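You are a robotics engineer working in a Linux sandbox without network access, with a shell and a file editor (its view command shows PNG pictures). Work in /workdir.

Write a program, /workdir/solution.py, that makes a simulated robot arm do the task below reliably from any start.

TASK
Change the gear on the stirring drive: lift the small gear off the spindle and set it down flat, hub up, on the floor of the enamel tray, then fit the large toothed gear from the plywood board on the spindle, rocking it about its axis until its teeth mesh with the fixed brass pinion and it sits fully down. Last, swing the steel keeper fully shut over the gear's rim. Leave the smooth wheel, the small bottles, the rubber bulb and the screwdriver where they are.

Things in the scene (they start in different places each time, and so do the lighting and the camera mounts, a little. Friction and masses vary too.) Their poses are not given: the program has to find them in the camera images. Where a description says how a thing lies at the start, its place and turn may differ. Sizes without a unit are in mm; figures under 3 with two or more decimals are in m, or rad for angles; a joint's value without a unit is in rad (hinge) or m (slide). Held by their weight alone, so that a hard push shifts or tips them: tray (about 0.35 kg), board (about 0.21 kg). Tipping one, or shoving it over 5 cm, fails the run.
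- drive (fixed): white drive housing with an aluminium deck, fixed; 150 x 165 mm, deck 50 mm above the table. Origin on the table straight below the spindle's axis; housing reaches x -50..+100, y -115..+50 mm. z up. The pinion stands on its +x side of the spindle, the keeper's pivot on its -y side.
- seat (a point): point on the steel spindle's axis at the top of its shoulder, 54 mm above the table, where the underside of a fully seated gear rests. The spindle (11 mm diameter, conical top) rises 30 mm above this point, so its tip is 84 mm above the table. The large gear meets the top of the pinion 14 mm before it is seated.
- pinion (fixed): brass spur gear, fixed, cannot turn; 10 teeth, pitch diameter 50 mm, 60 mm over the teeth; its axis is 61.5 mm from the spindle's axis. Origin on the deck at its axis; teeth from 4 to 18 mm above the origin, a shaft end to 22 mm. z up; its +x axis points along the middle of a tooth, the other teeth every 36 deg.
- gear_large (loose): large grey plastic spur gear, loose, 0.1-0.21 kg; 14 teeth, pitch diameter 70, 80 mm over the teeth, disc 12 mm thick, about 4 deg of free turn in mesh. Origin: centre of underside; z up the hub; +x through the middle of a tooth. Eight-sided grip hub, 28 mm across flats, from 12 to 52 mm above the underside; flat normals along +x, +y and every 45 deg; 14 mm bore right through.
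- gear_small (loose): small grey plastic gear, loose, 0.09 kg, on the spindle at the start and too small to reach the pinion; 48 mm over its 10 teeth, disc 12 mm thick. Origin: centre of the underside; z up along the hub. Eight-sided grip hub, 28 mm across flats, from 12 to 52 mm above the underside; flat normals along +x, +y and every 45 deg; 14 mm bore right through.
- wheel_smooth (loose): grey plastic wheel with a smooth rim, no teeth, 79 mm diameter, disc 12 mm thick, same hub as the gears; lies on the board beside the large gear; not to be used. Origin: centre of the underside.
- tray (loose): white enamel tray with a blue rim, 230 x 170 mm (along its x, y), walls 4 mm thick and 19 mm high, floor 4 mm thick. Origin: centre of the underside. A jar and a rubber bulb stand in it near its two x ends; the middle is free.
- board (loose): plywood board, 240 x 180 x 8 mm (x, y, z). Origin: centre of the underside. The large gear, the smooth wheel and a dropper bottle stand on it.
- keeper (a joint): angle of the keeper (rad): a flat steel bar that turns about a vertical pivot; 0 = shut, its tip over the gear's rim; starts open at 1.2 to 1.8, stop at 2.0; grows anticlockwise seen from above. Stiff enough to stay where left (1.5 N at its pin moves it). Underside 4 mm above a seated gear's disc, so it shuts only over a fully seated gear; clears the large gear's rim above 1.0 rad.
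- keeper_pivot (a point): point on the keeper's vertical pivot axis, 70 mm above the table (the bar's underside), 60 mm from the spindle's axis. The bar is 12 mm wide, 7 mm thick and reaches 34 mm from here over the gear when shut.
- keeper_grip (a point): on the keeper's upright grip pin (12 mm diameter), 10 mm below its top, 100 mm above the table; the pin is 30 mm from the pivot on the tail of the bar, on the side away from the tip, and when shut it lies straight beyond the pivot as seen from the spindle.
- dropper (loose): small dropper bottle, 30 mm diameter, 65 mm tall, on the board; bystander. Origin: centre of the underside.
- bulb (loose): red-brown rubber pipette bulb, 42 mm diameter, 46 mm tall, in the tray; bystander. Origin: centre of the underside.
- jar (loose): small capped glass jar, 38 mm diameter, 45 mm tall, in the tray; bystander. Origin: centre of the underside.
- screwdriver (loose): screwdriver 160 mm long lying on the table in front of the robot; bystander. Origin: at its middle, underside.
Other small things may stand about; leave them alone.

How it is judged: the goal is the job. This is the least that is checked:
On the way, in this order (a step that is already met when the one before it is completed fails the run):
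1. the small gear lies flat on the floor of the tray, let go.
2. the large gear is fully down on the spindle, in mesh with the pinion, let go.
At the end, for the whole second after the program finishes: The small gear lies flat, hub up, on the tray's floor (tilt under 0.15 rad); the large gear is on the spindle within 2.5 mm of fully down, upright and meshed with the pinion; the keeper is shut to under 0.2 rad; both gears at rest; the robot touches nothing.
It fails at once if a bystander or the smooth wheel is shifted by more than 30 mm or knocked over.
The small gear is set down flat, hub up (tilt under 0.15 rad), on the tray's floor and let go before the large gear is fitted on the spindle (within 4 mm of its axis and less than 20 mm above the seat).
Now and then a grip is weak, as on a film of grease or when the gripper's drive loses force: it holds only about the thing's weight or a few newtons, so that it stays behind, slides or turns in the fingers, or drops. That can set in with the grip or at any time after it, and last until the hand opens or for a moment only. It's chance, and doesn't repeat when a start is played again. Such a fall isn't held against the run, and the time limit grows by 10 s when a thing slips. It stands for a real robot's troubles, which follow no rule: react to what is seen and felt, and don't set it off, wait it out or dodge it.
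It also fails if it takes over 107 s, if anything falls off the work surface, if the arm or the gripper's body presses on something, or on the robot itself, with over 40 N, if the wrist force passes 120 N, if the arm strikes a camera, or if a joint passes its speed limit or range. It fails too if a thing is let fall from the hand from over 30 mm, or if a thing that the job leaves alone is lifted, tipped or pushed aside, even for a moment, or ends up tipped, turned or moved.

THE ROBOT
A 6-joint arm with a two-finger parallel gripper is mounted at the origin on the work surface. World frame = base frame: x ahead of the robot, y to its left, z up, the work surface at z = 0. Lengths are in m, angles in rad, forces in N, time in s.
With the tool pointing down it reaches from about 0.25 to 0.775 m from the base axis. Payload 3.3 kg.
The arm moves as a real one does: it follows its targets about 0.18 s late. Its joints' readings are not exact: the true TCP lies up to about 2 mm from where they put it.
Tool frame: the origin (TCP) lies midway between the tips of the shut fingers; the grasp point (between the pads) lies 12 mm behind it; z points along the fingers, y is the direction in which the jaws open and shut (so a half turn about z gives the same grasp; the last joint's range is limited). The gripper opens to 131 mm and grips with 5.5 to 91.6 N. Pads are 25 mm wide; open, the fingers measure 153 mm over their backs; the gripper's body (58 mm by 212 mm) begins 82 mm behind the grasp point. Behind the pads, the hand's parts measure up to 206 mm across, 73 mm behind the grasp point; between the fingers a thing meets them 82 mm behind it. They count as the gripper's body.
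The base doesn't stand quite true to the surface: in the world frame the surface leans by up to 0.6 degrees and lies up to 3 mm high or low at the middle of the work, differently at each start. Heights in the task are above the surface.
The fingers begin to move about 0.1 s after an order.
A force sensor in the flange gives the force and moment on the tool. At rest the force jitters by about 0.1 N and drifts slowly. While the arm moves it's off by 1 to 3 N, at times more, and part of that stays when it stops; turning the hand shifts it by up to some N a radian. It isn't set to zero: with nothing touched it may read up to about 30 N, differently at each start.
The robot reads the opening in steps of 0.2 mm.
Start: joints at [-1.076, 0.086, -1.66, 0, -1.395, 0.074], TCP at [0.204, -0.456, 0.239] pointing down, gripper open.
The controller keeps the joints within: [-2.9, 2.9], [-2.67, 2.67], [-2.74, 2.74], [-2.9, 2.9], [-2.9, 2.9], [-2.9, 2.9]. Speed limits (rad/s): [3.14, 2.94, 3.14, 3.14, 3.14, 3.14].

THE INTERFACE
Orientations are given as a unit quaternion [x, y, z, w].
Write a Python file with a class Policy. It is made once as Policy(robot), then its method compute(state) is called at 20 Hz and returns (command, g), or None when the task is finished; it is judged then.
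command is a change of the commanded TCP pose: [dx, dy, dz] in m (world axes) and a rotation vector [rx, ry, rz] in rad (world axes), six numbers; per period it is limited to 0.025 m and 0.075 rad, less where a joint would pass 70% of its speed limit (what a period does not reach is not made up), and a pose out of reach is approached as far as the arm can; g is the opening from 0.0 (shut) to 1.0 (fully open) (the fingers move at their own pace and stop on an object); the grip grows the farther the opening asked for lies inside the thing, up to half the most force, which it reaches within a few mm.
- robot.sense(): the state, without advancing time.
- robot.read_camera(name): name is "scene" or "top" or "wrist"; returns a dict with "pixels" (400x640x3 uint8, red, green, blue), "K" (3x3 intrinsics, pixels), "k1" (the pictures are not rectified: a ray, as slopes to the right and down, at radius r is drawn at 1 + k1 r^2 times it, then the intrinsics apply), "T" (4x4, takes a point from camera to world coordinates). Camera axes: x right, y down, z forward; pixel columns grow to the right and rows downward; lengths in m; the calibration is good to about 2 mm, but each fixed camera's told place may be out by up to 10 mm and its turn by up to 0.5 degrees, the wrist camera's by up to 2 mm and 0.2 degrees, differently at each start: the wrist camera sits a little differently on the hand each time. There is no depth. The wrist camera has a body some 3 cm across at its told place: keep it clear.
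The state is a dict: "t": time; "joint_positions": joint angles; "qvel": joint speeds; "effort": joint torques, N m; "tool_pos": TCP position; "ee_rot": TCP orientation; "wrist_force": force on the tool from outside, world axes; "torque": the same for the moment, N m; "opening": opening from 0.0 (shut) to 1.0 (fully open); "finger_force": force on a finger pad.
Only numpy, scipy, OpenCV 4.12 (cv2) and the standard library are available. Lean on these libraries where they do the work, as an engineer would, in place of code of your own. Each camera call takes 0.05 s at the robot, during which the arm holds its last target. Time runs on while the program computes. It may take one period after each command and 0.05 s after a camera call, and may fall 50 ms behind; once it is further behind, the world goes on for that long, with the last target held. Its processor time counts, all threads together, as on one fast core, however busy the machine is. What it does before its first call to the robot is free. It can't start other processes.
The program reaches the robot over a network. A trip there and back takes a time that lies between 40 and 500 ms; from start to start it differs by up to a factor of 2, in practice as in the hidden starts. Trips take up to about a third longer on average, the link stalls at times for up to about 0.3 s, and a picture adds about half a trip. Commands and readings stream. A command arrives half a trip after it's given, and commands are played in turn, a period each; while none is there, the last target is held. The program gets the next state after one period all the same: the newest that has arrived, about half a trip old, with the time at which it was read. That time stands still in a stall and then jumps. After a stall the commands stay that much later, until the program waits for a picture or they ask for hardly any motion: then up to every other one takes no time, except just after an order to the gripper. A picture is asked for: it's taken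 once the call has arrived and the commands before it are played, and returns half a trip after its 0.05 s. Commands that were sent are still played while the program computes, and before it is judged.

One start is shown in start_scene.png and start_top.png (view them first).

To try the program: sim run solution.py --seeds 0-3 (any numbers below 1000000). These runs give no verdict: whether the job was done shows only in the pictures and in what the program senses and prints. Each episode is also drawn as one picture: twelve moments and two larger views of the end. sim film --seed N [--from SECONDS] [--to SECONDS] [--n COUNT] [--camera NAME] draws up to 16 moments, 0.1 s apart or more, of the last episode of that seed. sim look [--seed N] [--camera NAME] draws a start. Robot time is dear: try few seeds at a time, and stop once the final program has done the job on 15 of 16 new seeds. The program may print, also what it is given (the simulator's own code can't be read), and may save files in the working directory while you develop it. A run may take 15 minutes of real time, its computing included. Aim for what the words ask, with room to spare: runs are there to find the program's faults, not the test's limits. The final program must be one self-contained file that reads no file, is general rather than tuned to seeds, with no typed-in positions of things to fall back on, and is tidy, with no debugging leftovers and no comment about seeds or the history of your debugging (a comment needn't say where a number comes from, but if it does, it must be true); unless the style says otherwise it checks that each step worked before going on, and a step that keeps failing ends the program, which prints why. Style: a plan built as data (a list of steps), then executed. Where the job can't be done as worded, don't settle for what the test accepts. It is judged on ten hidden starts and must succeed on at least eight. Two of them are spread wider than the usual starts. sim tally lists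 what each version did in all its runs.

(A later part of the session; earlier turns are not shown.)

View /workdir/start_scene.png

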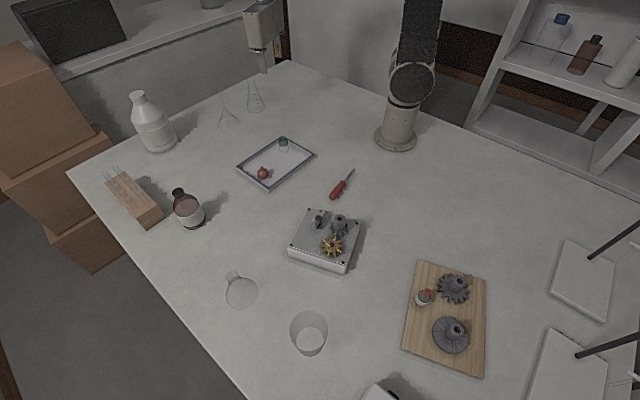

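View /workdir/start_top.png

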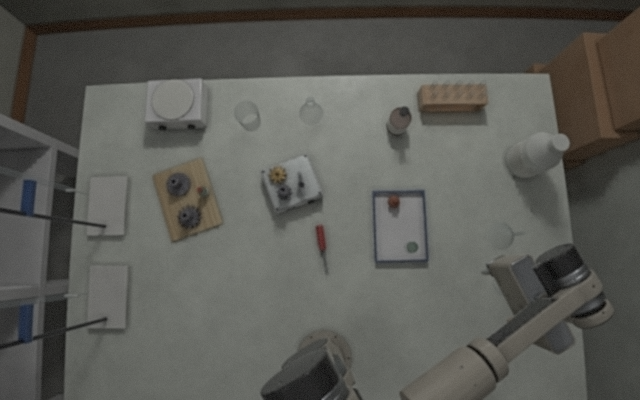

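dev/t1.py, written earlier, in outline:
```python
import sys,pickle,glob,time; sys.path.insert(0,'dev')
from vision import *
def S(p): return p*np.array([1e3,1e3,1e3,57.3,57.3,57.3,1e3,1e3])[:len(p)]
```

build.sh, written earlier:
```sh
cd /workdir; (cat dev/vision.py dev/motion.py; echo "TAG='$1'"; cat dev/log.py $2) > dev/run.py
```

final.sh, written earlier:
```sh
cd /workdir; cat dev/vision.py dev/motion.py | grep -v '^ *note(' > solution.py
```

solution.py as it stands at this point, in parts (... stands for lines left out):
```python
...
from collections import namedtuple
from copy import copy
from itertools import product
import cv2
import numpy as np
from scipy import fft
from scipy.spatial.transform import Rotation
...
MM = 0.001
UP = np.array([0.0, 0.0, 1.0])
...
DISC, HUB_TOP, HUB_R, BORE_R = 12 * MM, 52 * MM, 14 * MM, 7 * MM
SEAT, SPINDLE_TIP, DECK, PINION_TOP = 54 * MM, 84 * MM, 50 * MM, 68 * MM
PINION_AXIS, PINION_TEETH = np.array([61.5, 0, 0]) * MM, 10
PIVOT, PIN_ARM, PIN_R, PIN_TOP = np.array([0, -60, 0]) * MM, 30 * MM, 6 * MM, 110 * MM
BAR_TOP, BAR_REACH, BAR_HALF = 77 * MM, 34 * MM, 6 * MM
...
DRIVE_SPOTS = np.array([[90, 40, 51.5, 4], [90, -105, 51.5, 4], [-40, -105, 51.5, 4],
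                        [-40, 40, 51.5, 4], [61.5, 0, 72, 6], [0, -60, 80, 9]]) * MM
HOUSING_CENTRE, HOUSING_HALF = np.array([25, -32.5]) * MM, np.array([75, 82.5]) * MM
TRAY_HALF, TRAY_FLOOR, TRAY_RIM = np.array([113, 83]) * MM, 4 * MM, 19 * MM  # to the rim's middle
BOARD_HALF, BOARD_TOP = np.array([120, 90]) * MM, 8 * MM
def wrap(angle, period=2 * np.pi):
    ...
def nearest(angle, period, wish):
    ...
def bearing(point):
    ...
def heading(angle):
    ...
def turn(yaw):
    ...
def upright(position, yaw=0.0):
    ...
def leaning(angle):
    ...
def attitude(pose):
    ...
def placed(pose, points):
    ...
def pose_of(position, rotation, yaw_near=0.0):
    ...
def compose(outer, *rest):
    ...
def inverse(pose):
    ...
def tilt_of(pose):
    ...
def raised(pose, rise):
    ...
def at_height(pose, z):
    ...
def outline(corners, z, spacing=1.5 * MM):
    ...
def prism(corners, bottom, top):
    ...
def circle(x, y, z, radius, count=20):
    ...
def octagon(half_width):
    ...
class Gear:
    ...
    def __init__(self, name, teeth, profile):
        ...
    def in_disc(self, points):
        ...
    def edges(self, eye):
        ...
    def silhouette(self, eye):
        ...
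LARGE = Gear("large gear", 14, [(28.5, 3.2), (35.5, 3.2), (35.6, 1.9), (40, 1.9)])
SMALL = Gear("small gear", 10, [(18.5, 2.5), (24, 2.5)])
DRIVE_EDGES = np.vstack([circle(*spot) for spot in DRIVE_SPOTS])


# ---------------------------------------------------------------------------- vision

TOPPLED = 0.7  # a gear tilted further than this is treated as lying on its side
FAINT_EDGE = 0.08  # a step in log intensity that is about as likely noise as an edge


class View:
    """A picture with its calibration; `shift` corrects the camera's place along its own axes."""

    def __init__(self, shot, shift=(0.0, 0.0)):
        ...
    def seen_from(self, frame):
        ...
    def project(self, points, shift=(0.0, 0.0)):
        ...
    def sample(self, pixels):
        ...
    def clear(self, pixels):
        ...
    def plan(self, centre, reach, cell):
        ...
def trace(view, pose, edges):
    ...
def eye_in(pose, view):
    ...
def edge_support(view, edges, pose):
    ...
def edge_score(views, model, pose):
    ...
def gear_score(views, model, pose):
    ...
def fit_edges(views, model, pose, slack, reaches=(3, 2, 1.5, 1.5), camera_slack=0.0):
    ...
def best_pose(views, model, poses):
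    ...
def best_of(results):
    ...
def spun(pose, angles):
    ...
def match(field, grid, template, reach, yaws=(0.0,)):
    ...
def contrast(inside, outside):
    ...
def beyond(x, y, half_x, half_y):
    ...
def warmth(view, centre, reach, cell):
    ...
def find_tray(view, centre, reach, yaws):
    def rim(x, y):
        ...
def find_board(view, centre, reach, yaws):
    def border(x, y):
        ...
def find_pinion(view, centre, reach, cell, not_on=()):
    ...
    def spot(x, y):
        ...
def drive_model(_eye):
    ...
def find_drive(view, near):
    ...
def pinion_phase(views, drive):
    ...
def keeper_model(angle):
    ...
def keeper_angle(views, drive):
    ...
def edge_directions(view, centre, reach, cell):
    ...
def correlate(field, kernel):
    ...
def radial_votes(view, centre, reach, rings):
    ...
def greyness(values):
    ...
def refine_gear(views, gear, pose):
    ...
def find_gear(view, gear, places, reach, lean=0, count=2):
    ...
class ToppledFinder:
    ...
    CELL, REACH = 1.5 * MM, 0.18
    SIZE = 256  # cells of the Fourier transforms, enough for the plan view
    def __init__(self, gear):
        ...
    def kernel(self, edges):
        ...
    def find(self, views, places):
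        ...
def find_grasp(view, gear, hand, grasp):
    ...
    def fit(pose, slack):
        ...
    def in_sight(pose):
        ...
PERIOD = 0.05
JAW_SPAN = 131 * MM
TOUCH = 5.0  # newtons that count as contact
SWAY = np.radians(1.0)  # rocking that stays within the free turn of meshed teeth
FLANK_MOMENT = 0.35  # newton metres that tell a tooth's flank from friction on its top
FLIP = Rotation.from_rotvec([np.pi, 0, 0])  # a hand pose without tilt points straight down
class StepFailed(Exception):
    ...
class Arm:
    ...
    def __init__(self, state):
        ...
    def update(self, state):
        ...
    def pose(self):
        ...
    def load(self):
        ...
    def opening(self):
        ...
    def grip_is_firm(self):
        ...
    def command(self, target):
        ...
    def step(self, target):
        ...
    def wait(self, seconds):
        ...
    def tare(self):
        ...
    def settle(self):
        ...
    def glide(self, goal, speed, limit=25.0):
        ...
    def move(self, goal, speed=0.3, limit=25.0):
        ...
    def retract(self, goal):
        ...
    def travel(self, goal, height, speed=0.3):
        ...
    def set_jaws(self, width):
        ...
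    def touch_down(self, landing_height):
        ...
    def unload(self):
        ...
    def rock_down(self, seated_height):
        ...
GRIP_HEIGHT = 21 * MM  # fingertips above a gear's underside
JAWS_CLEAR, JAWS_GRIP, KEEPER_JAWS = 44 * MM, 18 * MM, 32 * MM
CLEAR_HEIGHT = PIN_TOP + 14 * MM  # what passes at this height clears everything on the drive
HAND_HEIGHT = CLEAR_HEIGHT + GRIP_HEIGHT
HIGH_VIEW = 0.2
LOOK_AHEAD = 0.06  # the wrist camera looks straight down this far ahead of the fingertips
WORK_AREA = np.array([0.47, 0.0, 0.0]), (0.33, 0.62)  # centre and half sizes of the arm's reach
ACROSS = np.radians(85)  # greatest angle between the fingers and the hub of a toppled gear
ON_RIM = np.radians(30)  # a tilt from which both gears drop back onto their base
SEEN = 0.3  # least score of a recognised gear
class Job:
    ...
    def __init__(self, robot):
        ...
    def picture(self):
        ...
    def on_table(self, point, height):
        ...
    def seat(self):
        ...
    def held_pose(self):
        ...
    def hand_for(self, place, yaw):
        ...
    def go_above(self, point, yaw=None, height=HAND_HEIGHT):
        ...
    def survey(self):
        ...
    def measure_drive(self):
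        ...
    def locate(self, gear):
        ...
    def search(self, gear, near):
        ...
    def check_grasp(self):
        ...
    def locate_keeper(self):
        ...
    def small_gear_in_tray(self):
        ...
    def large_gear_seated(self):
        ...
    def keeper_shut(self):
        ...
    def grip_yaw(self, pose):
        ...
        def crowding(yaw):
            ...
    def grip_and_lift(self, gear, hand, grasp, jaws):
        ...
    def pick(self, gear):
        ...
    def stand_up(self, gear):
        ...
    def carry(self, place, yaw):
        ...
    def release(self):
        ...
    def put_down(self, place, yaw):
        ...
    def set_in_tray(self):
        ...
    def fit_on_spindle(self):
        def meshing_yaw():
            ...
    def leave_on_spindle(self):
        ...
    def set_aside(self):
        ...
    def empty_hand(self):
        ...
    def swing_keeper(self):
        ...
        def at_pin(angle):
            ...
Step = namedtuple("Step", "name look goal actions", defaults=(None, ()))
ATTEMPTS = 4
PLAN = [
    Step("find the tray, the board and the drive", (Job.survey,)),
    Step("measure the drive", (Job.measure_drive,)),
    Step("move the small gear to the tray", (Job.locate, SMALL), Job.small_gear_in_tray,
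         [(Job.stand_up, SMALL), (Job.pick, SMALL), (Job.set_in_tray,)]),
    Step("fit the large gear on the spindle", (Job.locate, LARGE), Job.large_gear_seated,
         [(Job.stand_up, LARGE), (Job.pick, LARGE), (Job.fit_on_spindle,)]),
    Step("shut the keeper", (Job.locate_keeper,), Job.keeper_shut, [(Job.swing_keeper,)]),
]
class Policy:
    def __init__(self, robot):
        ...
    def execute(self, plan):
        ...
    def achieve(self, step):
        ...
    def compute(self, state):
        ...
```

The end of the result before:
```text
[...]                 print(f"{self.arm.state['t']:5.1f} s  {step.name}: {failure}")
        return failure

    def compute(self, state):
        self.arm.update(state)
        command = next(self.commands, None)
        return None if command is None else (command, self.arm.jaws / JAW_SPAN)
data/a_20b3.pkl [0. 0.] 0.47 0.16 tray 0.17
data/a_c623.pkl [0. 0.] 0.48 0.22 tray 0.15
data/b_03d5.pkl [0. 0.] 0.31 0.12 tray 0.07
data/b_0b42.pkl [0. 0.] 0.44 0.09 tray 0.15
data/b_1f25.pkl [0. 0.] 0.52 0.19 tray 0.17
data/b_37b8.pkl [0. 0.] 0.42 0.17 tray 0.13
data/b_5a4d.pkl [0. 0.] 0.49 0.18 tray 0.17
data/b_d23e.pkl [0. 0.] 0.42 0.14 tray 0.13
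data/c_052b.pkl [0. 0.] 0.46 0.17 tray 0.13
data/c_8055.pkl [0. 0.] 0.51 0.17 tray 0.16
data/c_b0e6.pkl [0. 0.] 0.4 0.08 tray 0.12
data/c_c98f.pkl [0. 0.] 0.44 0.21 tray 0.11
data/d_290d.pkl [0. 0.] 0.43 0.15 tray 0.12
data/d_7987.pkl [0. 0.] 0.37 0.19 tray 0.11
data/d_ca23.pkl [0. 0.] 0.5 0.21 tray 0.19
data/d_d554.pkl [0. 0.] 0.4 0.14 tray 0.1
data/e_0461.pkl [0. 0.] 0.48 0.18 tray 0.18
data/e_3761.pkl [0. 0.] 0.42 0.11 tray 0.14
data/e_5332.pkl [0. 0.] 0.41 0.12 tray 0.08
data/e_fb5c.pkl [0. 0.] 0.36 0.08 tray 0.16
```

```bash
cd /workdir; sed -i 's/# a step in log intensity that is about as likely noise as an edge/# steps in log intensity below this count for little/' dev/vision.py; sh dev/final.sh; sim run solution.py --seeds 100-107 | grep -v -e 'done: [fm][ie][na]'
```

```text
seed 100: ran (61.23 s, 0.64 s of it while the program computed)
  peaks (forces smoothed over 0.04 s; joint_speed as a share of its limit): {'wrist_N': 25.29, 'joint_speed': 0.42}
  printed:
     23.8 s  done: move the small gear to the tray
     48.2 s  done: fit the large gear on the spindle
     59.5 s  done: shut the keeper
seed 101: ran (56.4 s, 0.44 s of it while the program computed)
  peaks (forces smoothed over 0.04 s; joint_speed as a share of its limit): {'wrist_N': 14.48, 'joint_speed': 0.44}
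  printed:
     22.4 s  done: move the small gear to the tray
     44.9 s  done: fit the large gear on the spindle
     54.8 s  done: shut the keeper
seed 102: ran (60.18 s, 0.52 s of it while the program computed)
  peaks (forces smoothed over 0.04 s; joint_speed as a share of its limit): {'wrist_N': 37.0, 'joint_speed': 0.45}
  printed:
     24.5 s  done: move the small gear to the tray
     47.5 s  done: fit the large gear on the spindle
     58.5 s  done: shut the keeper
seed 103: ran (68.92 s, 2.4 s of it while the program computed)
  peaks (forces smoothed over 0.04 s; joint_speed as a share of its limit): {'wrist_N': 30.6, 'joint_speed': 0.46}
  printed:
     30.0 s  done: move the small gear to the tray
     54.4 s  fit the large gear on the spindle: the hand ran into something
     56.2 s  done: fit the large gear on the spindle
     67.0 s  done: shut the keeper
seed 104: ran (67.29 s, 0.53 s of it while the program computed)
  peaks (forces smoothed over 0.04 s; joint_speed as a share of its limit): {'wrist_N': 22.64, 'joint_speed': 0.43}
  printed:
     12.7 s  move the small gear to the tray: the gear slipped out of the fingers
     30.7 s  done: move the small gear to the tray
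     54.0 s  done: fit the large gear on the spindle
     65.6 s  done: shut the keeper
seed 105: ran (67.52 s, 1.63 s of it while the program computed)
  peaks (forces smoothed over 0.04 s; joint_speed as a share of its limit): {'wrist_N': 28.68, 'joint_speed': 0.45}
  printed:
     29.2 s  done: move the small gear to the tray
     55.1 s  done: fit the large gear on the spindle
     65.8 s  done: shut the keeper
seed 106: ran (57.54 s, 0.53 s of it while the program computed)
  peaks (forces smoothed over 0.04 s; joint_speed as a share of its limit): {'wrist_N': 26.34, 'joint_speed': 0.42}
  printed:
     23.1 s  done: move the small gear to the tray
     45.2 s  done: fit the large gear on the spindle
     55.9 s  done: shut the keeper
seed 107: ran (57.1 s, 0.56 s of it while the program computed)
  peaks (forces smoothed over 0.04 s; joint_speed as a share of its limit): {'wrist_N': 22.52, 'joint_speed': 0.43}
  printed:
     13.0 s  move the small gear to the tray: the small gear does not sit right in the fingers
     23.3 s  done: move the small gear to the tray
     45.8 s  done: fit the large gear on the spindle
     55.4 s  done: shut the keeper
seed 100 drawn, picture: /workdir/pics/film_33_100.png
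seed 101 drawn, picture: /workdir/pics/film_33_101.png
seed 102 drawn, picture: /workdir/pics/film_33_102.png
seed 103 drawn, picture: /workdir/pics/film_33_103.png
seed 104 drawn, picture: /workdir/pics/film_33_104.png
seed 105 drawn, picture: /workdir/pics/film_33_105.png
seed 106 drawn, picture: /workdir/pics/film_33_106.png
seed 107 drawn, picture: /workdir/pics/film_33_107.png
8 run
```

```bash
cd /workdir; sim film --seed 103 --from 49 --to 56.5 --n 16 --camera wrist; python3 -c "
import cv2,numpy as np
im=[cv2.imread(f'pics/film_33_{s}.png')[675:] for s in range(100,108)]
im=[np.hstack([i[:300,100:500],i[60:360,700:1100]]) for i in im]
cv2.imwrite('m.png',np.vstack([np.hstack(im[i:i+2]) for i in range(0,8,2)]))"; cp pics/$(ls -t pics | grep part_ | head -1) p103.png; sh dev/build.sh f; sim run dev/run.py --seeds 103,105,107 | grep -v -e survey -e 'done: [fm][ie][na]'
```

View /workdir/p103.png

View /workdir/m.png

```text
picture: /workdir/pics/part_1_103.png
seed 103: ran (60.53 s, 1.23 s of it while the program computed)
  peaks (forces smoothed over 0.04 s; joint_speed as a share of its limit): {'wrist_N': 26.32, 'joint_speed': 0.45}
  printed:
    log f_dc59
    6.2 drive [462.4  69.8  -2.8  24.4   0.2   0.1  -1.9  -1.3] 0.8095
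    7.7 look small gear [462.4  69.3  50.3 109.5  -0.1  -0.7] 0.4096
    11.8 gripped 0.0276 45.7987 [461.9  69.4  71.3  19.5   0.    0. ]
    13.7 held small gear [ -0.3   1.4 -21.1  89.5  -0.    0. ] 0.6076
    17.1 held small gear [  0.1   0.8 -21.1  89.6  -0.1  -0. ] 0.6663
    21.8 touch [ 474.7 -333.2    0.6   89.6   -0.    -0.1] [ 474.4 -332.8   -0.2]
    24.3 look small gear [ 475.1 -332.6    0.8   90.1    0.    -0.6] 0.4463
     24.3 s  done: move the small gear to the tray
    28.1 look large gear [512.7 362.8   1.1  50.6   0.2   1.1] 0.4518
    29.6 again large gear [514.8 362.4   6.2  50.7   0.2  -0. ] 0.4893
    34.4 gripped 0.0276 45.8 [514.8 362.3  27.2  50.7   0.    0. ]
    36.5 held large gear [ -0.3   1.3 -21.4  -0.1  -0.    0.1] 0.6223
    39.4 held large gear [ -0.7   1.  -21.8  -0.1  -0.    0.1] 0.6001
    45.8 seated [ 0.7 -0.1  0.1  0.2  0.  -0.1]
    48.0 look large gear [463.3  69.9  51.   33.2  -0.   -0.2] 0.4288
     48.0 s  done: fit the large gear on the spindle
    49.5 keeper 1.475 0.5393
    58.7 keeper -0.0 0.4148
     58.7 s  done: shut the keeper
seed 105: ran (61.06 s, 1.12 s of it while the program computed)
  peaks (forces smoothed over 0.04 s; joint_speed as a share of its limit): {'wrist_N': 24.96, 'joint_speed': 0.45}
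  printed:
    log f_f0e0
    6.2 drive [466.9 123.4   3.4   0.3   0.2   0.1  -2.   -0.1] 0.8275
    7.6 look small gear [466.8 123.2  56.6  83.2  -0.    0.3] 0.5625
    11.5 gripped 0.0276 45.7989 [467.1 123.2  77.6  -6.9   0.    0. ]
    13.6 held small gear [ -0.2   0.4 -21.3  90.7  -0.    0.1] 0.4958
    16.2 held small gear [ -0.1   1.  -21.5  90.5  -0.    0.2] 0.6126
    20.9 touch [428.8 403.6   6.7  90.5  -0.   -0.1] [428.4 403.7   8.3]
    23.6 look small gear [428.2 403.1   5.3  90.6  -0.3   0.4] 0.5432
     23.6 s  done: move the small gear to the tray
    27.6 look large gear [ 327.3 -390.5   11.8   66.9    0.3    0.7] 0.5028
    29.0 again large gear [ 327.7 -390.9   12.9   67.1    0.1    0.4] 0.5334
    34.0 gripped 0.0276 45.7989 [ 327.9 -390.9   33.9  -67.9    0.     0. ]
    36.1 held large gear [  0.4   0.6 -21.6 135.   -0.    0.2] 0.6477
    40.4 held large gear [  0.1   0.8 -21.9 135.1  -0.    0.3] 0.6116
    46.6 seated [ 0.7 -0.1  0.1  0.2  0.  -0.1]
    48.7 look large gear [467.5 122.9  57.8 141.   -0.1   0.4] 0.5839
     48.7 s  done: fit the large gear on the spindle
    50.1 keeper 1.35 0.4113
    59.2 keeper -0.0 0.4665
     59.2 s  done: shut the keeper
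seed 107: ran (58.23 s, 1.12 s of it while the program computed)
  peaks (forces smoothed over 0.04 s; joint_speed as a share of its limit): {'wrist_N': 27.25, 'joint_speed': 0.43}
  printed:
    log f_8fdf
    6.1 drive [489.7 129.8  -1.5  16.    0.1   0.1  -0.5  -0.1] 0.8777
    7.3 look small gear [489.4 129.7  49.6   3.2   0.2  -0. ] 0.335
    10.9 gripped 0.0277 45.7996 [489.4 129.6  70.6   3.2   0.    0. ]
    12.8 held small gear [ -1.    0.4 -21.1   0.    0.    0. ] 0.0
     13.1 s  move the small gear to the tray: the small gear does not sit right in the fingers
    21.4 touch [ 421.  -401.6    2.     0.    -0.    -0.1] [ 420.8 -401.3    2. ]
    23.8 look small gear [ 421.9 -400.8    3.7   93.2   -0.1   -0.3] 0.5279
     23.8 s  done: move the small gear to the tray
    27.7 look large gear [332.3 386.    1.5  51.3   0.3   1.6] 0.4864
    29.2 again large gear [334.7 385.3   6.7  51.2   0.    0.5] 0.533
    33.8 gripped 0.0276 45.7981 [335.  385.3  27.7  51.2   0.    0. ]
    35.9 held large gear [ -0.5   0.3 -21.6   0.2   0.1   0.2] 0.6996
    38.8 held large gear [ -0.7   0.1 -22.1   0.1   0.1   0.3] 0.6453
    44.8 seated [ 0.5 -0.1 -0.  -0.3  0.  -0.1]
    46.8 look large gear [490.3 130.2  52.3  16.    0.1   0.1] 0.4791
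     46.8 s  done: fit the large gear on the spindle
    48.1 keeper 1.175 0.4317
    56.5 keeper -0.0 0.57
     56.5 s  done: shut the keeper
seed 103 drawn, picture: /workdir/pics/film_36_103.png
seed 105 drawn, picture: /workdir/pics/film_36_105.png
seed 107 drawn, picture: /workdir/pics/film_36_107.png
3 run
```

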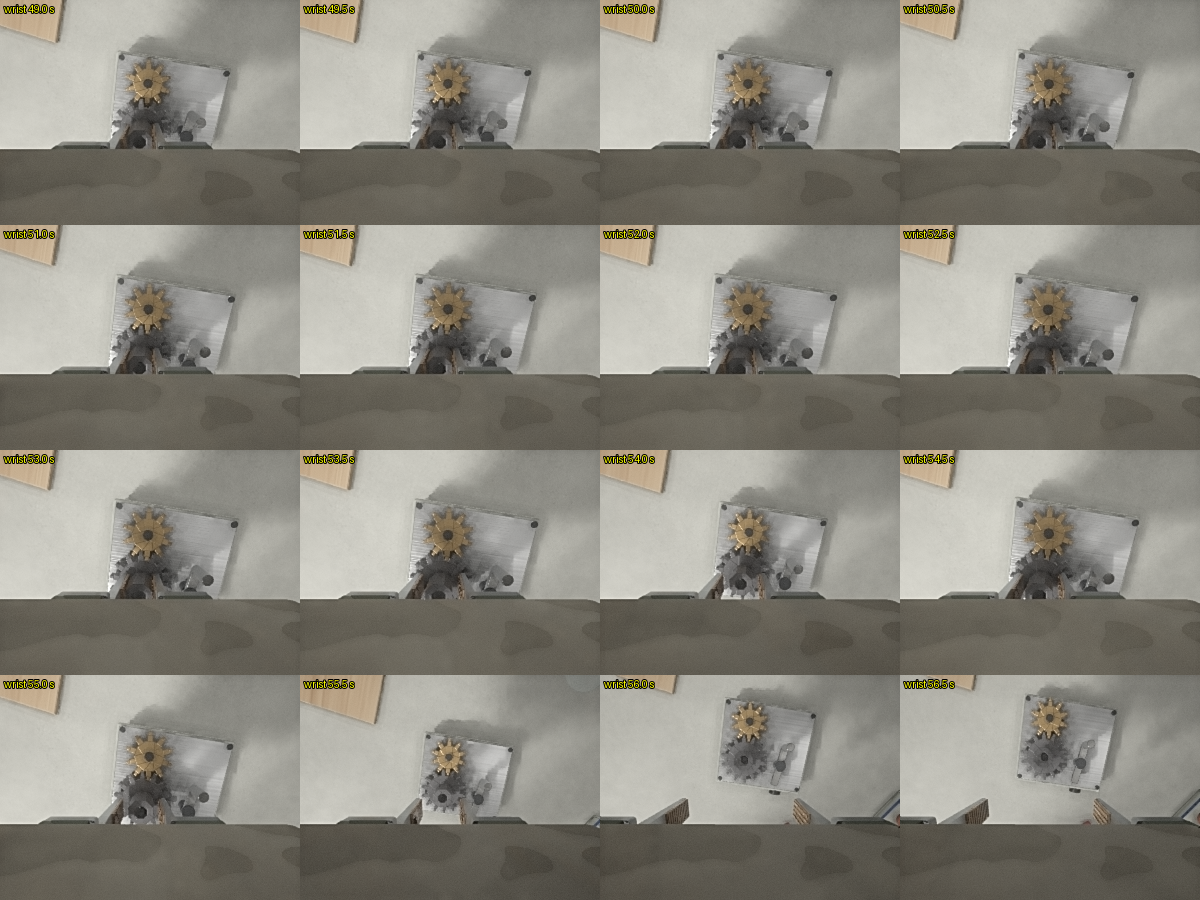

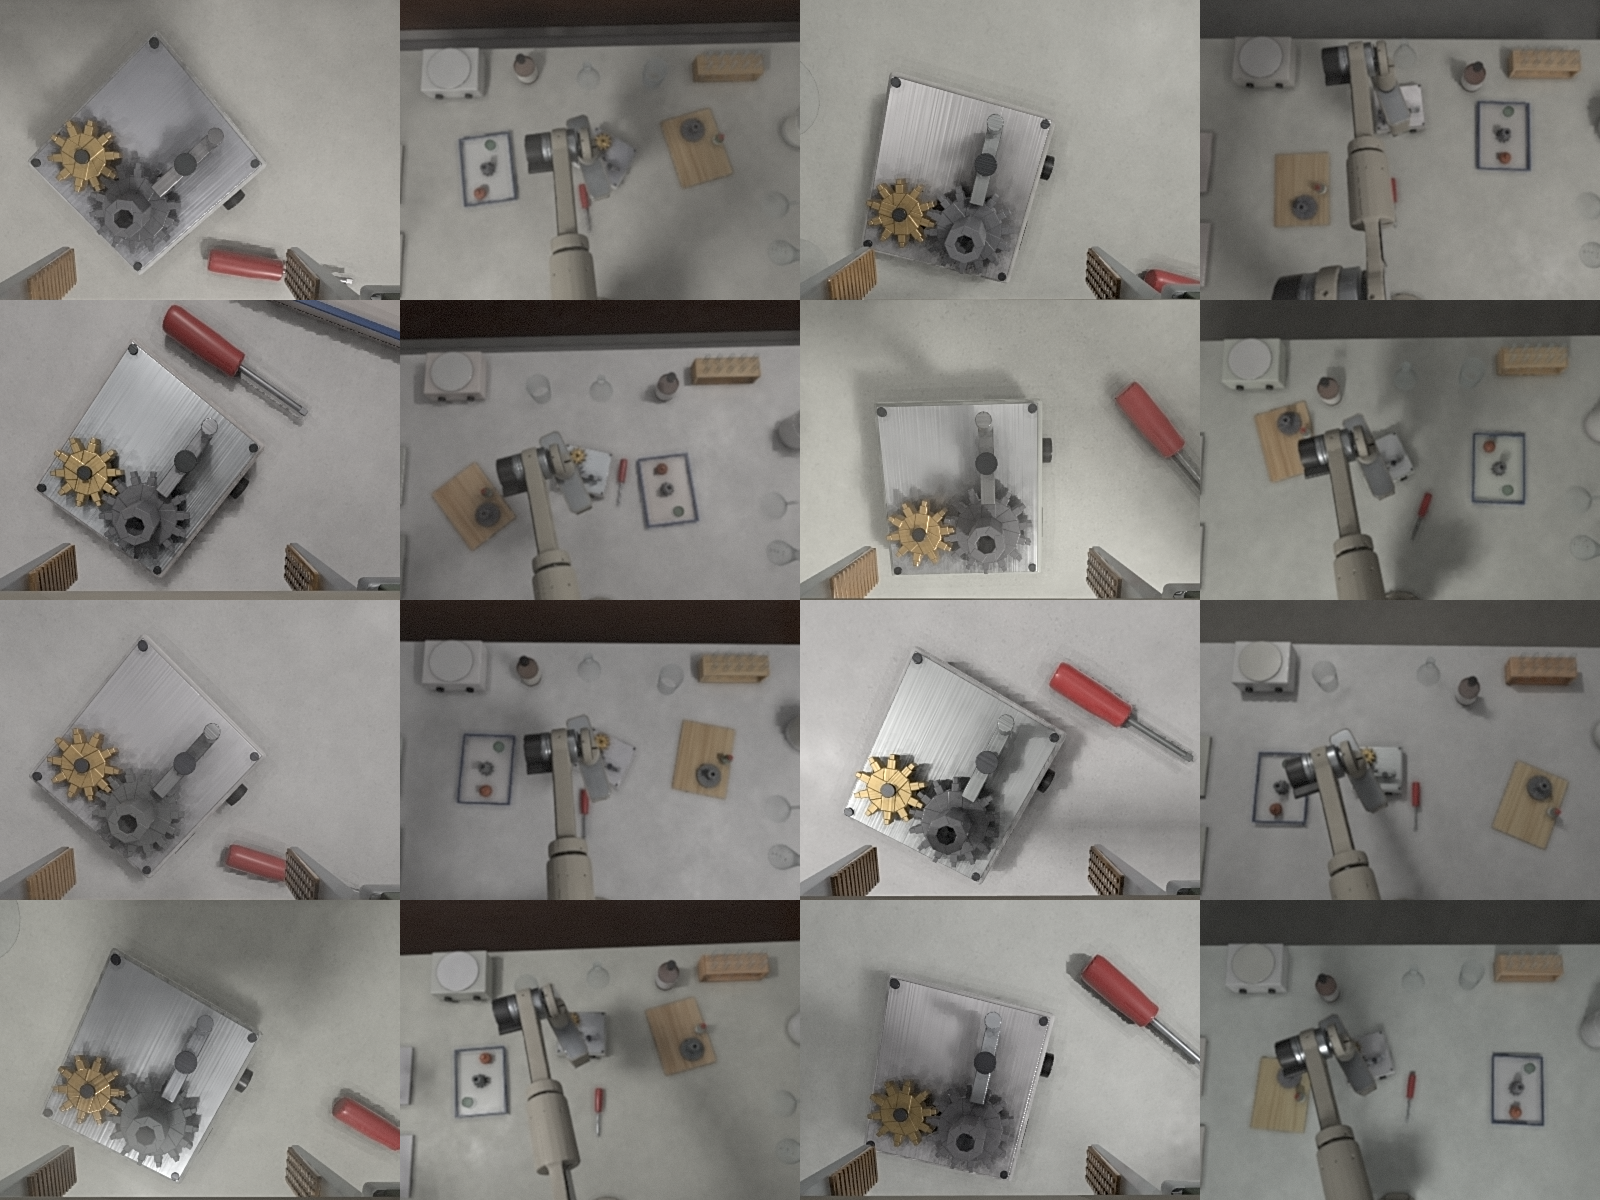

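```bash
cd /workdir; cat > dev/t8.py <<'E'
import sys,pickle,glob; sys.path.insert(0,'dev')
from t1 import *
rng=np.random.default_rng(0); ims=[]
for f in sorted(glob.glob('data/[b-g]_*')):
    L=pickle.load(open(f,'rb')); q=[n[2][1] for n in L['notes'] if n[2][0]=='drive'][0]; out=[]
    for t,i,a in L['notes']:
        if a[0]=='look' and 'small' in a[1]:
            x=L['shots'][i]; R=[]
            for k in range(8):
                y=dict(x,pixels=np.clip(x['pixels']+rng.normal(0,2,x['pixels'].shape),0,255)); v=View(y,q[6:])
                pl=placed(q,SEAT*UP) if t<10 else a[2][:3]
                p,s=find_gear(v,SMALL,[pl+rng.normal(0,.0007,3)],.01 if t<10 else .03,count=1); R.append((s,wrap(p[3]-a[2][3],np.pi/4)*57.3))
            R=np.array(R); out.append('%.2f/%.2f yaw%.0f'%(R[:,0].min(),R[:,0].max(),np.ptp(R[:,1])))
            if R[:,0].min()<.3: ims.append(draw(x,View(x,q[6:]),[],a[2][:3]+.03*UP,45,4))
        if a[0]=='held' and a[3]<.4:
            x=L['shots'][i]; v=View(x,q[6:]); ims.append(draw(x,v,[],x['st']['tool_pos'],45,4)); out.append('HELD %.2f'%a[3])
    print(f,out)
ims+=[ims[0]*0]*(-len(ims)%5)
cv2.imwrite('m.png',np.vstack([np.hstack(ims[i:i+5]) for i in range(0,len(ims),5)]))
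E
python3 dev/t8.py
```

View /workdir/m.png

```text
data/b_03d5.pkl ['0.34/0.48 yaw3', '0.45/0.49 yaw0']
data/b_0b42.pkl ['0.39/0.41 yaw1', '0.35/0.39 yaw1']
data/b_1f25.pkl ['0.45/0.48 yaw0', '0.44/0.45 yaw0']
data/b_37b8.pkl ['0.36/0.38 yaw0', '0.40/0.41 yaw0']
data/b_5a4d.pkl ['0.50/0.53 yaw0', '0.55/0.56 yaw0']
data/b_d23e.pkl ['0.28/0.44 yaw6', '0.48/0.51 yaw0']
data/c_052b.pkl ['0.50/0.52 yaw0']
data/c_8055.pkl ['0.29/0.41 yaw3', 'HELD 0.29']
data/c_b0e6.pkl ['0.44/0.46 yaw0']
data/c_c98f.pkl ['0.40/0.44 yaw0']
data/d_290d.pkl ['0.37/0.40 yaw0', '0.48/0.50 yaw0']
data/d_7987.pkl ['0.47/0.49 yaw0', '0.43/0.46 yaw1']
data/d_ca23.pkl ['0.27/0.31 yaw0', 'HELD 0.40', '0.46/0.48 yaw0']
data/d_d554.pkl ['0.20/0.48 yaw1', '0.48/0.50 yaw0']
data/e_0461.pkl ['0.54/0.56 yaw0', '0.55/0.56 yaw0']
data/e_3761.pkl ['0.36/0.39 yaw0', '0.40/0.42 yaw0']
data/e_5332.pkl ['0.48/0.50 yaw0', '0.54/0.56 yaw0']
data/e_fb5c.pkl ['0.48/0.52 yaw1', '0.47/0.50 yaw0', 'HELD 0.13', '0.48/0.50 yaw0']
data/f_8fdf.pkl ['0.29/0.32 yaw0', 'HELD 0.00', '0.49/0.51 yaw0']
data/f_dc59.pkl ['0.18/0.40 yaw2', '0.41/0.43 yaw0']
data/f_f0e0.pkl ['0.33/0.54 yaw3', '0.50/0.53 yaw0']
```

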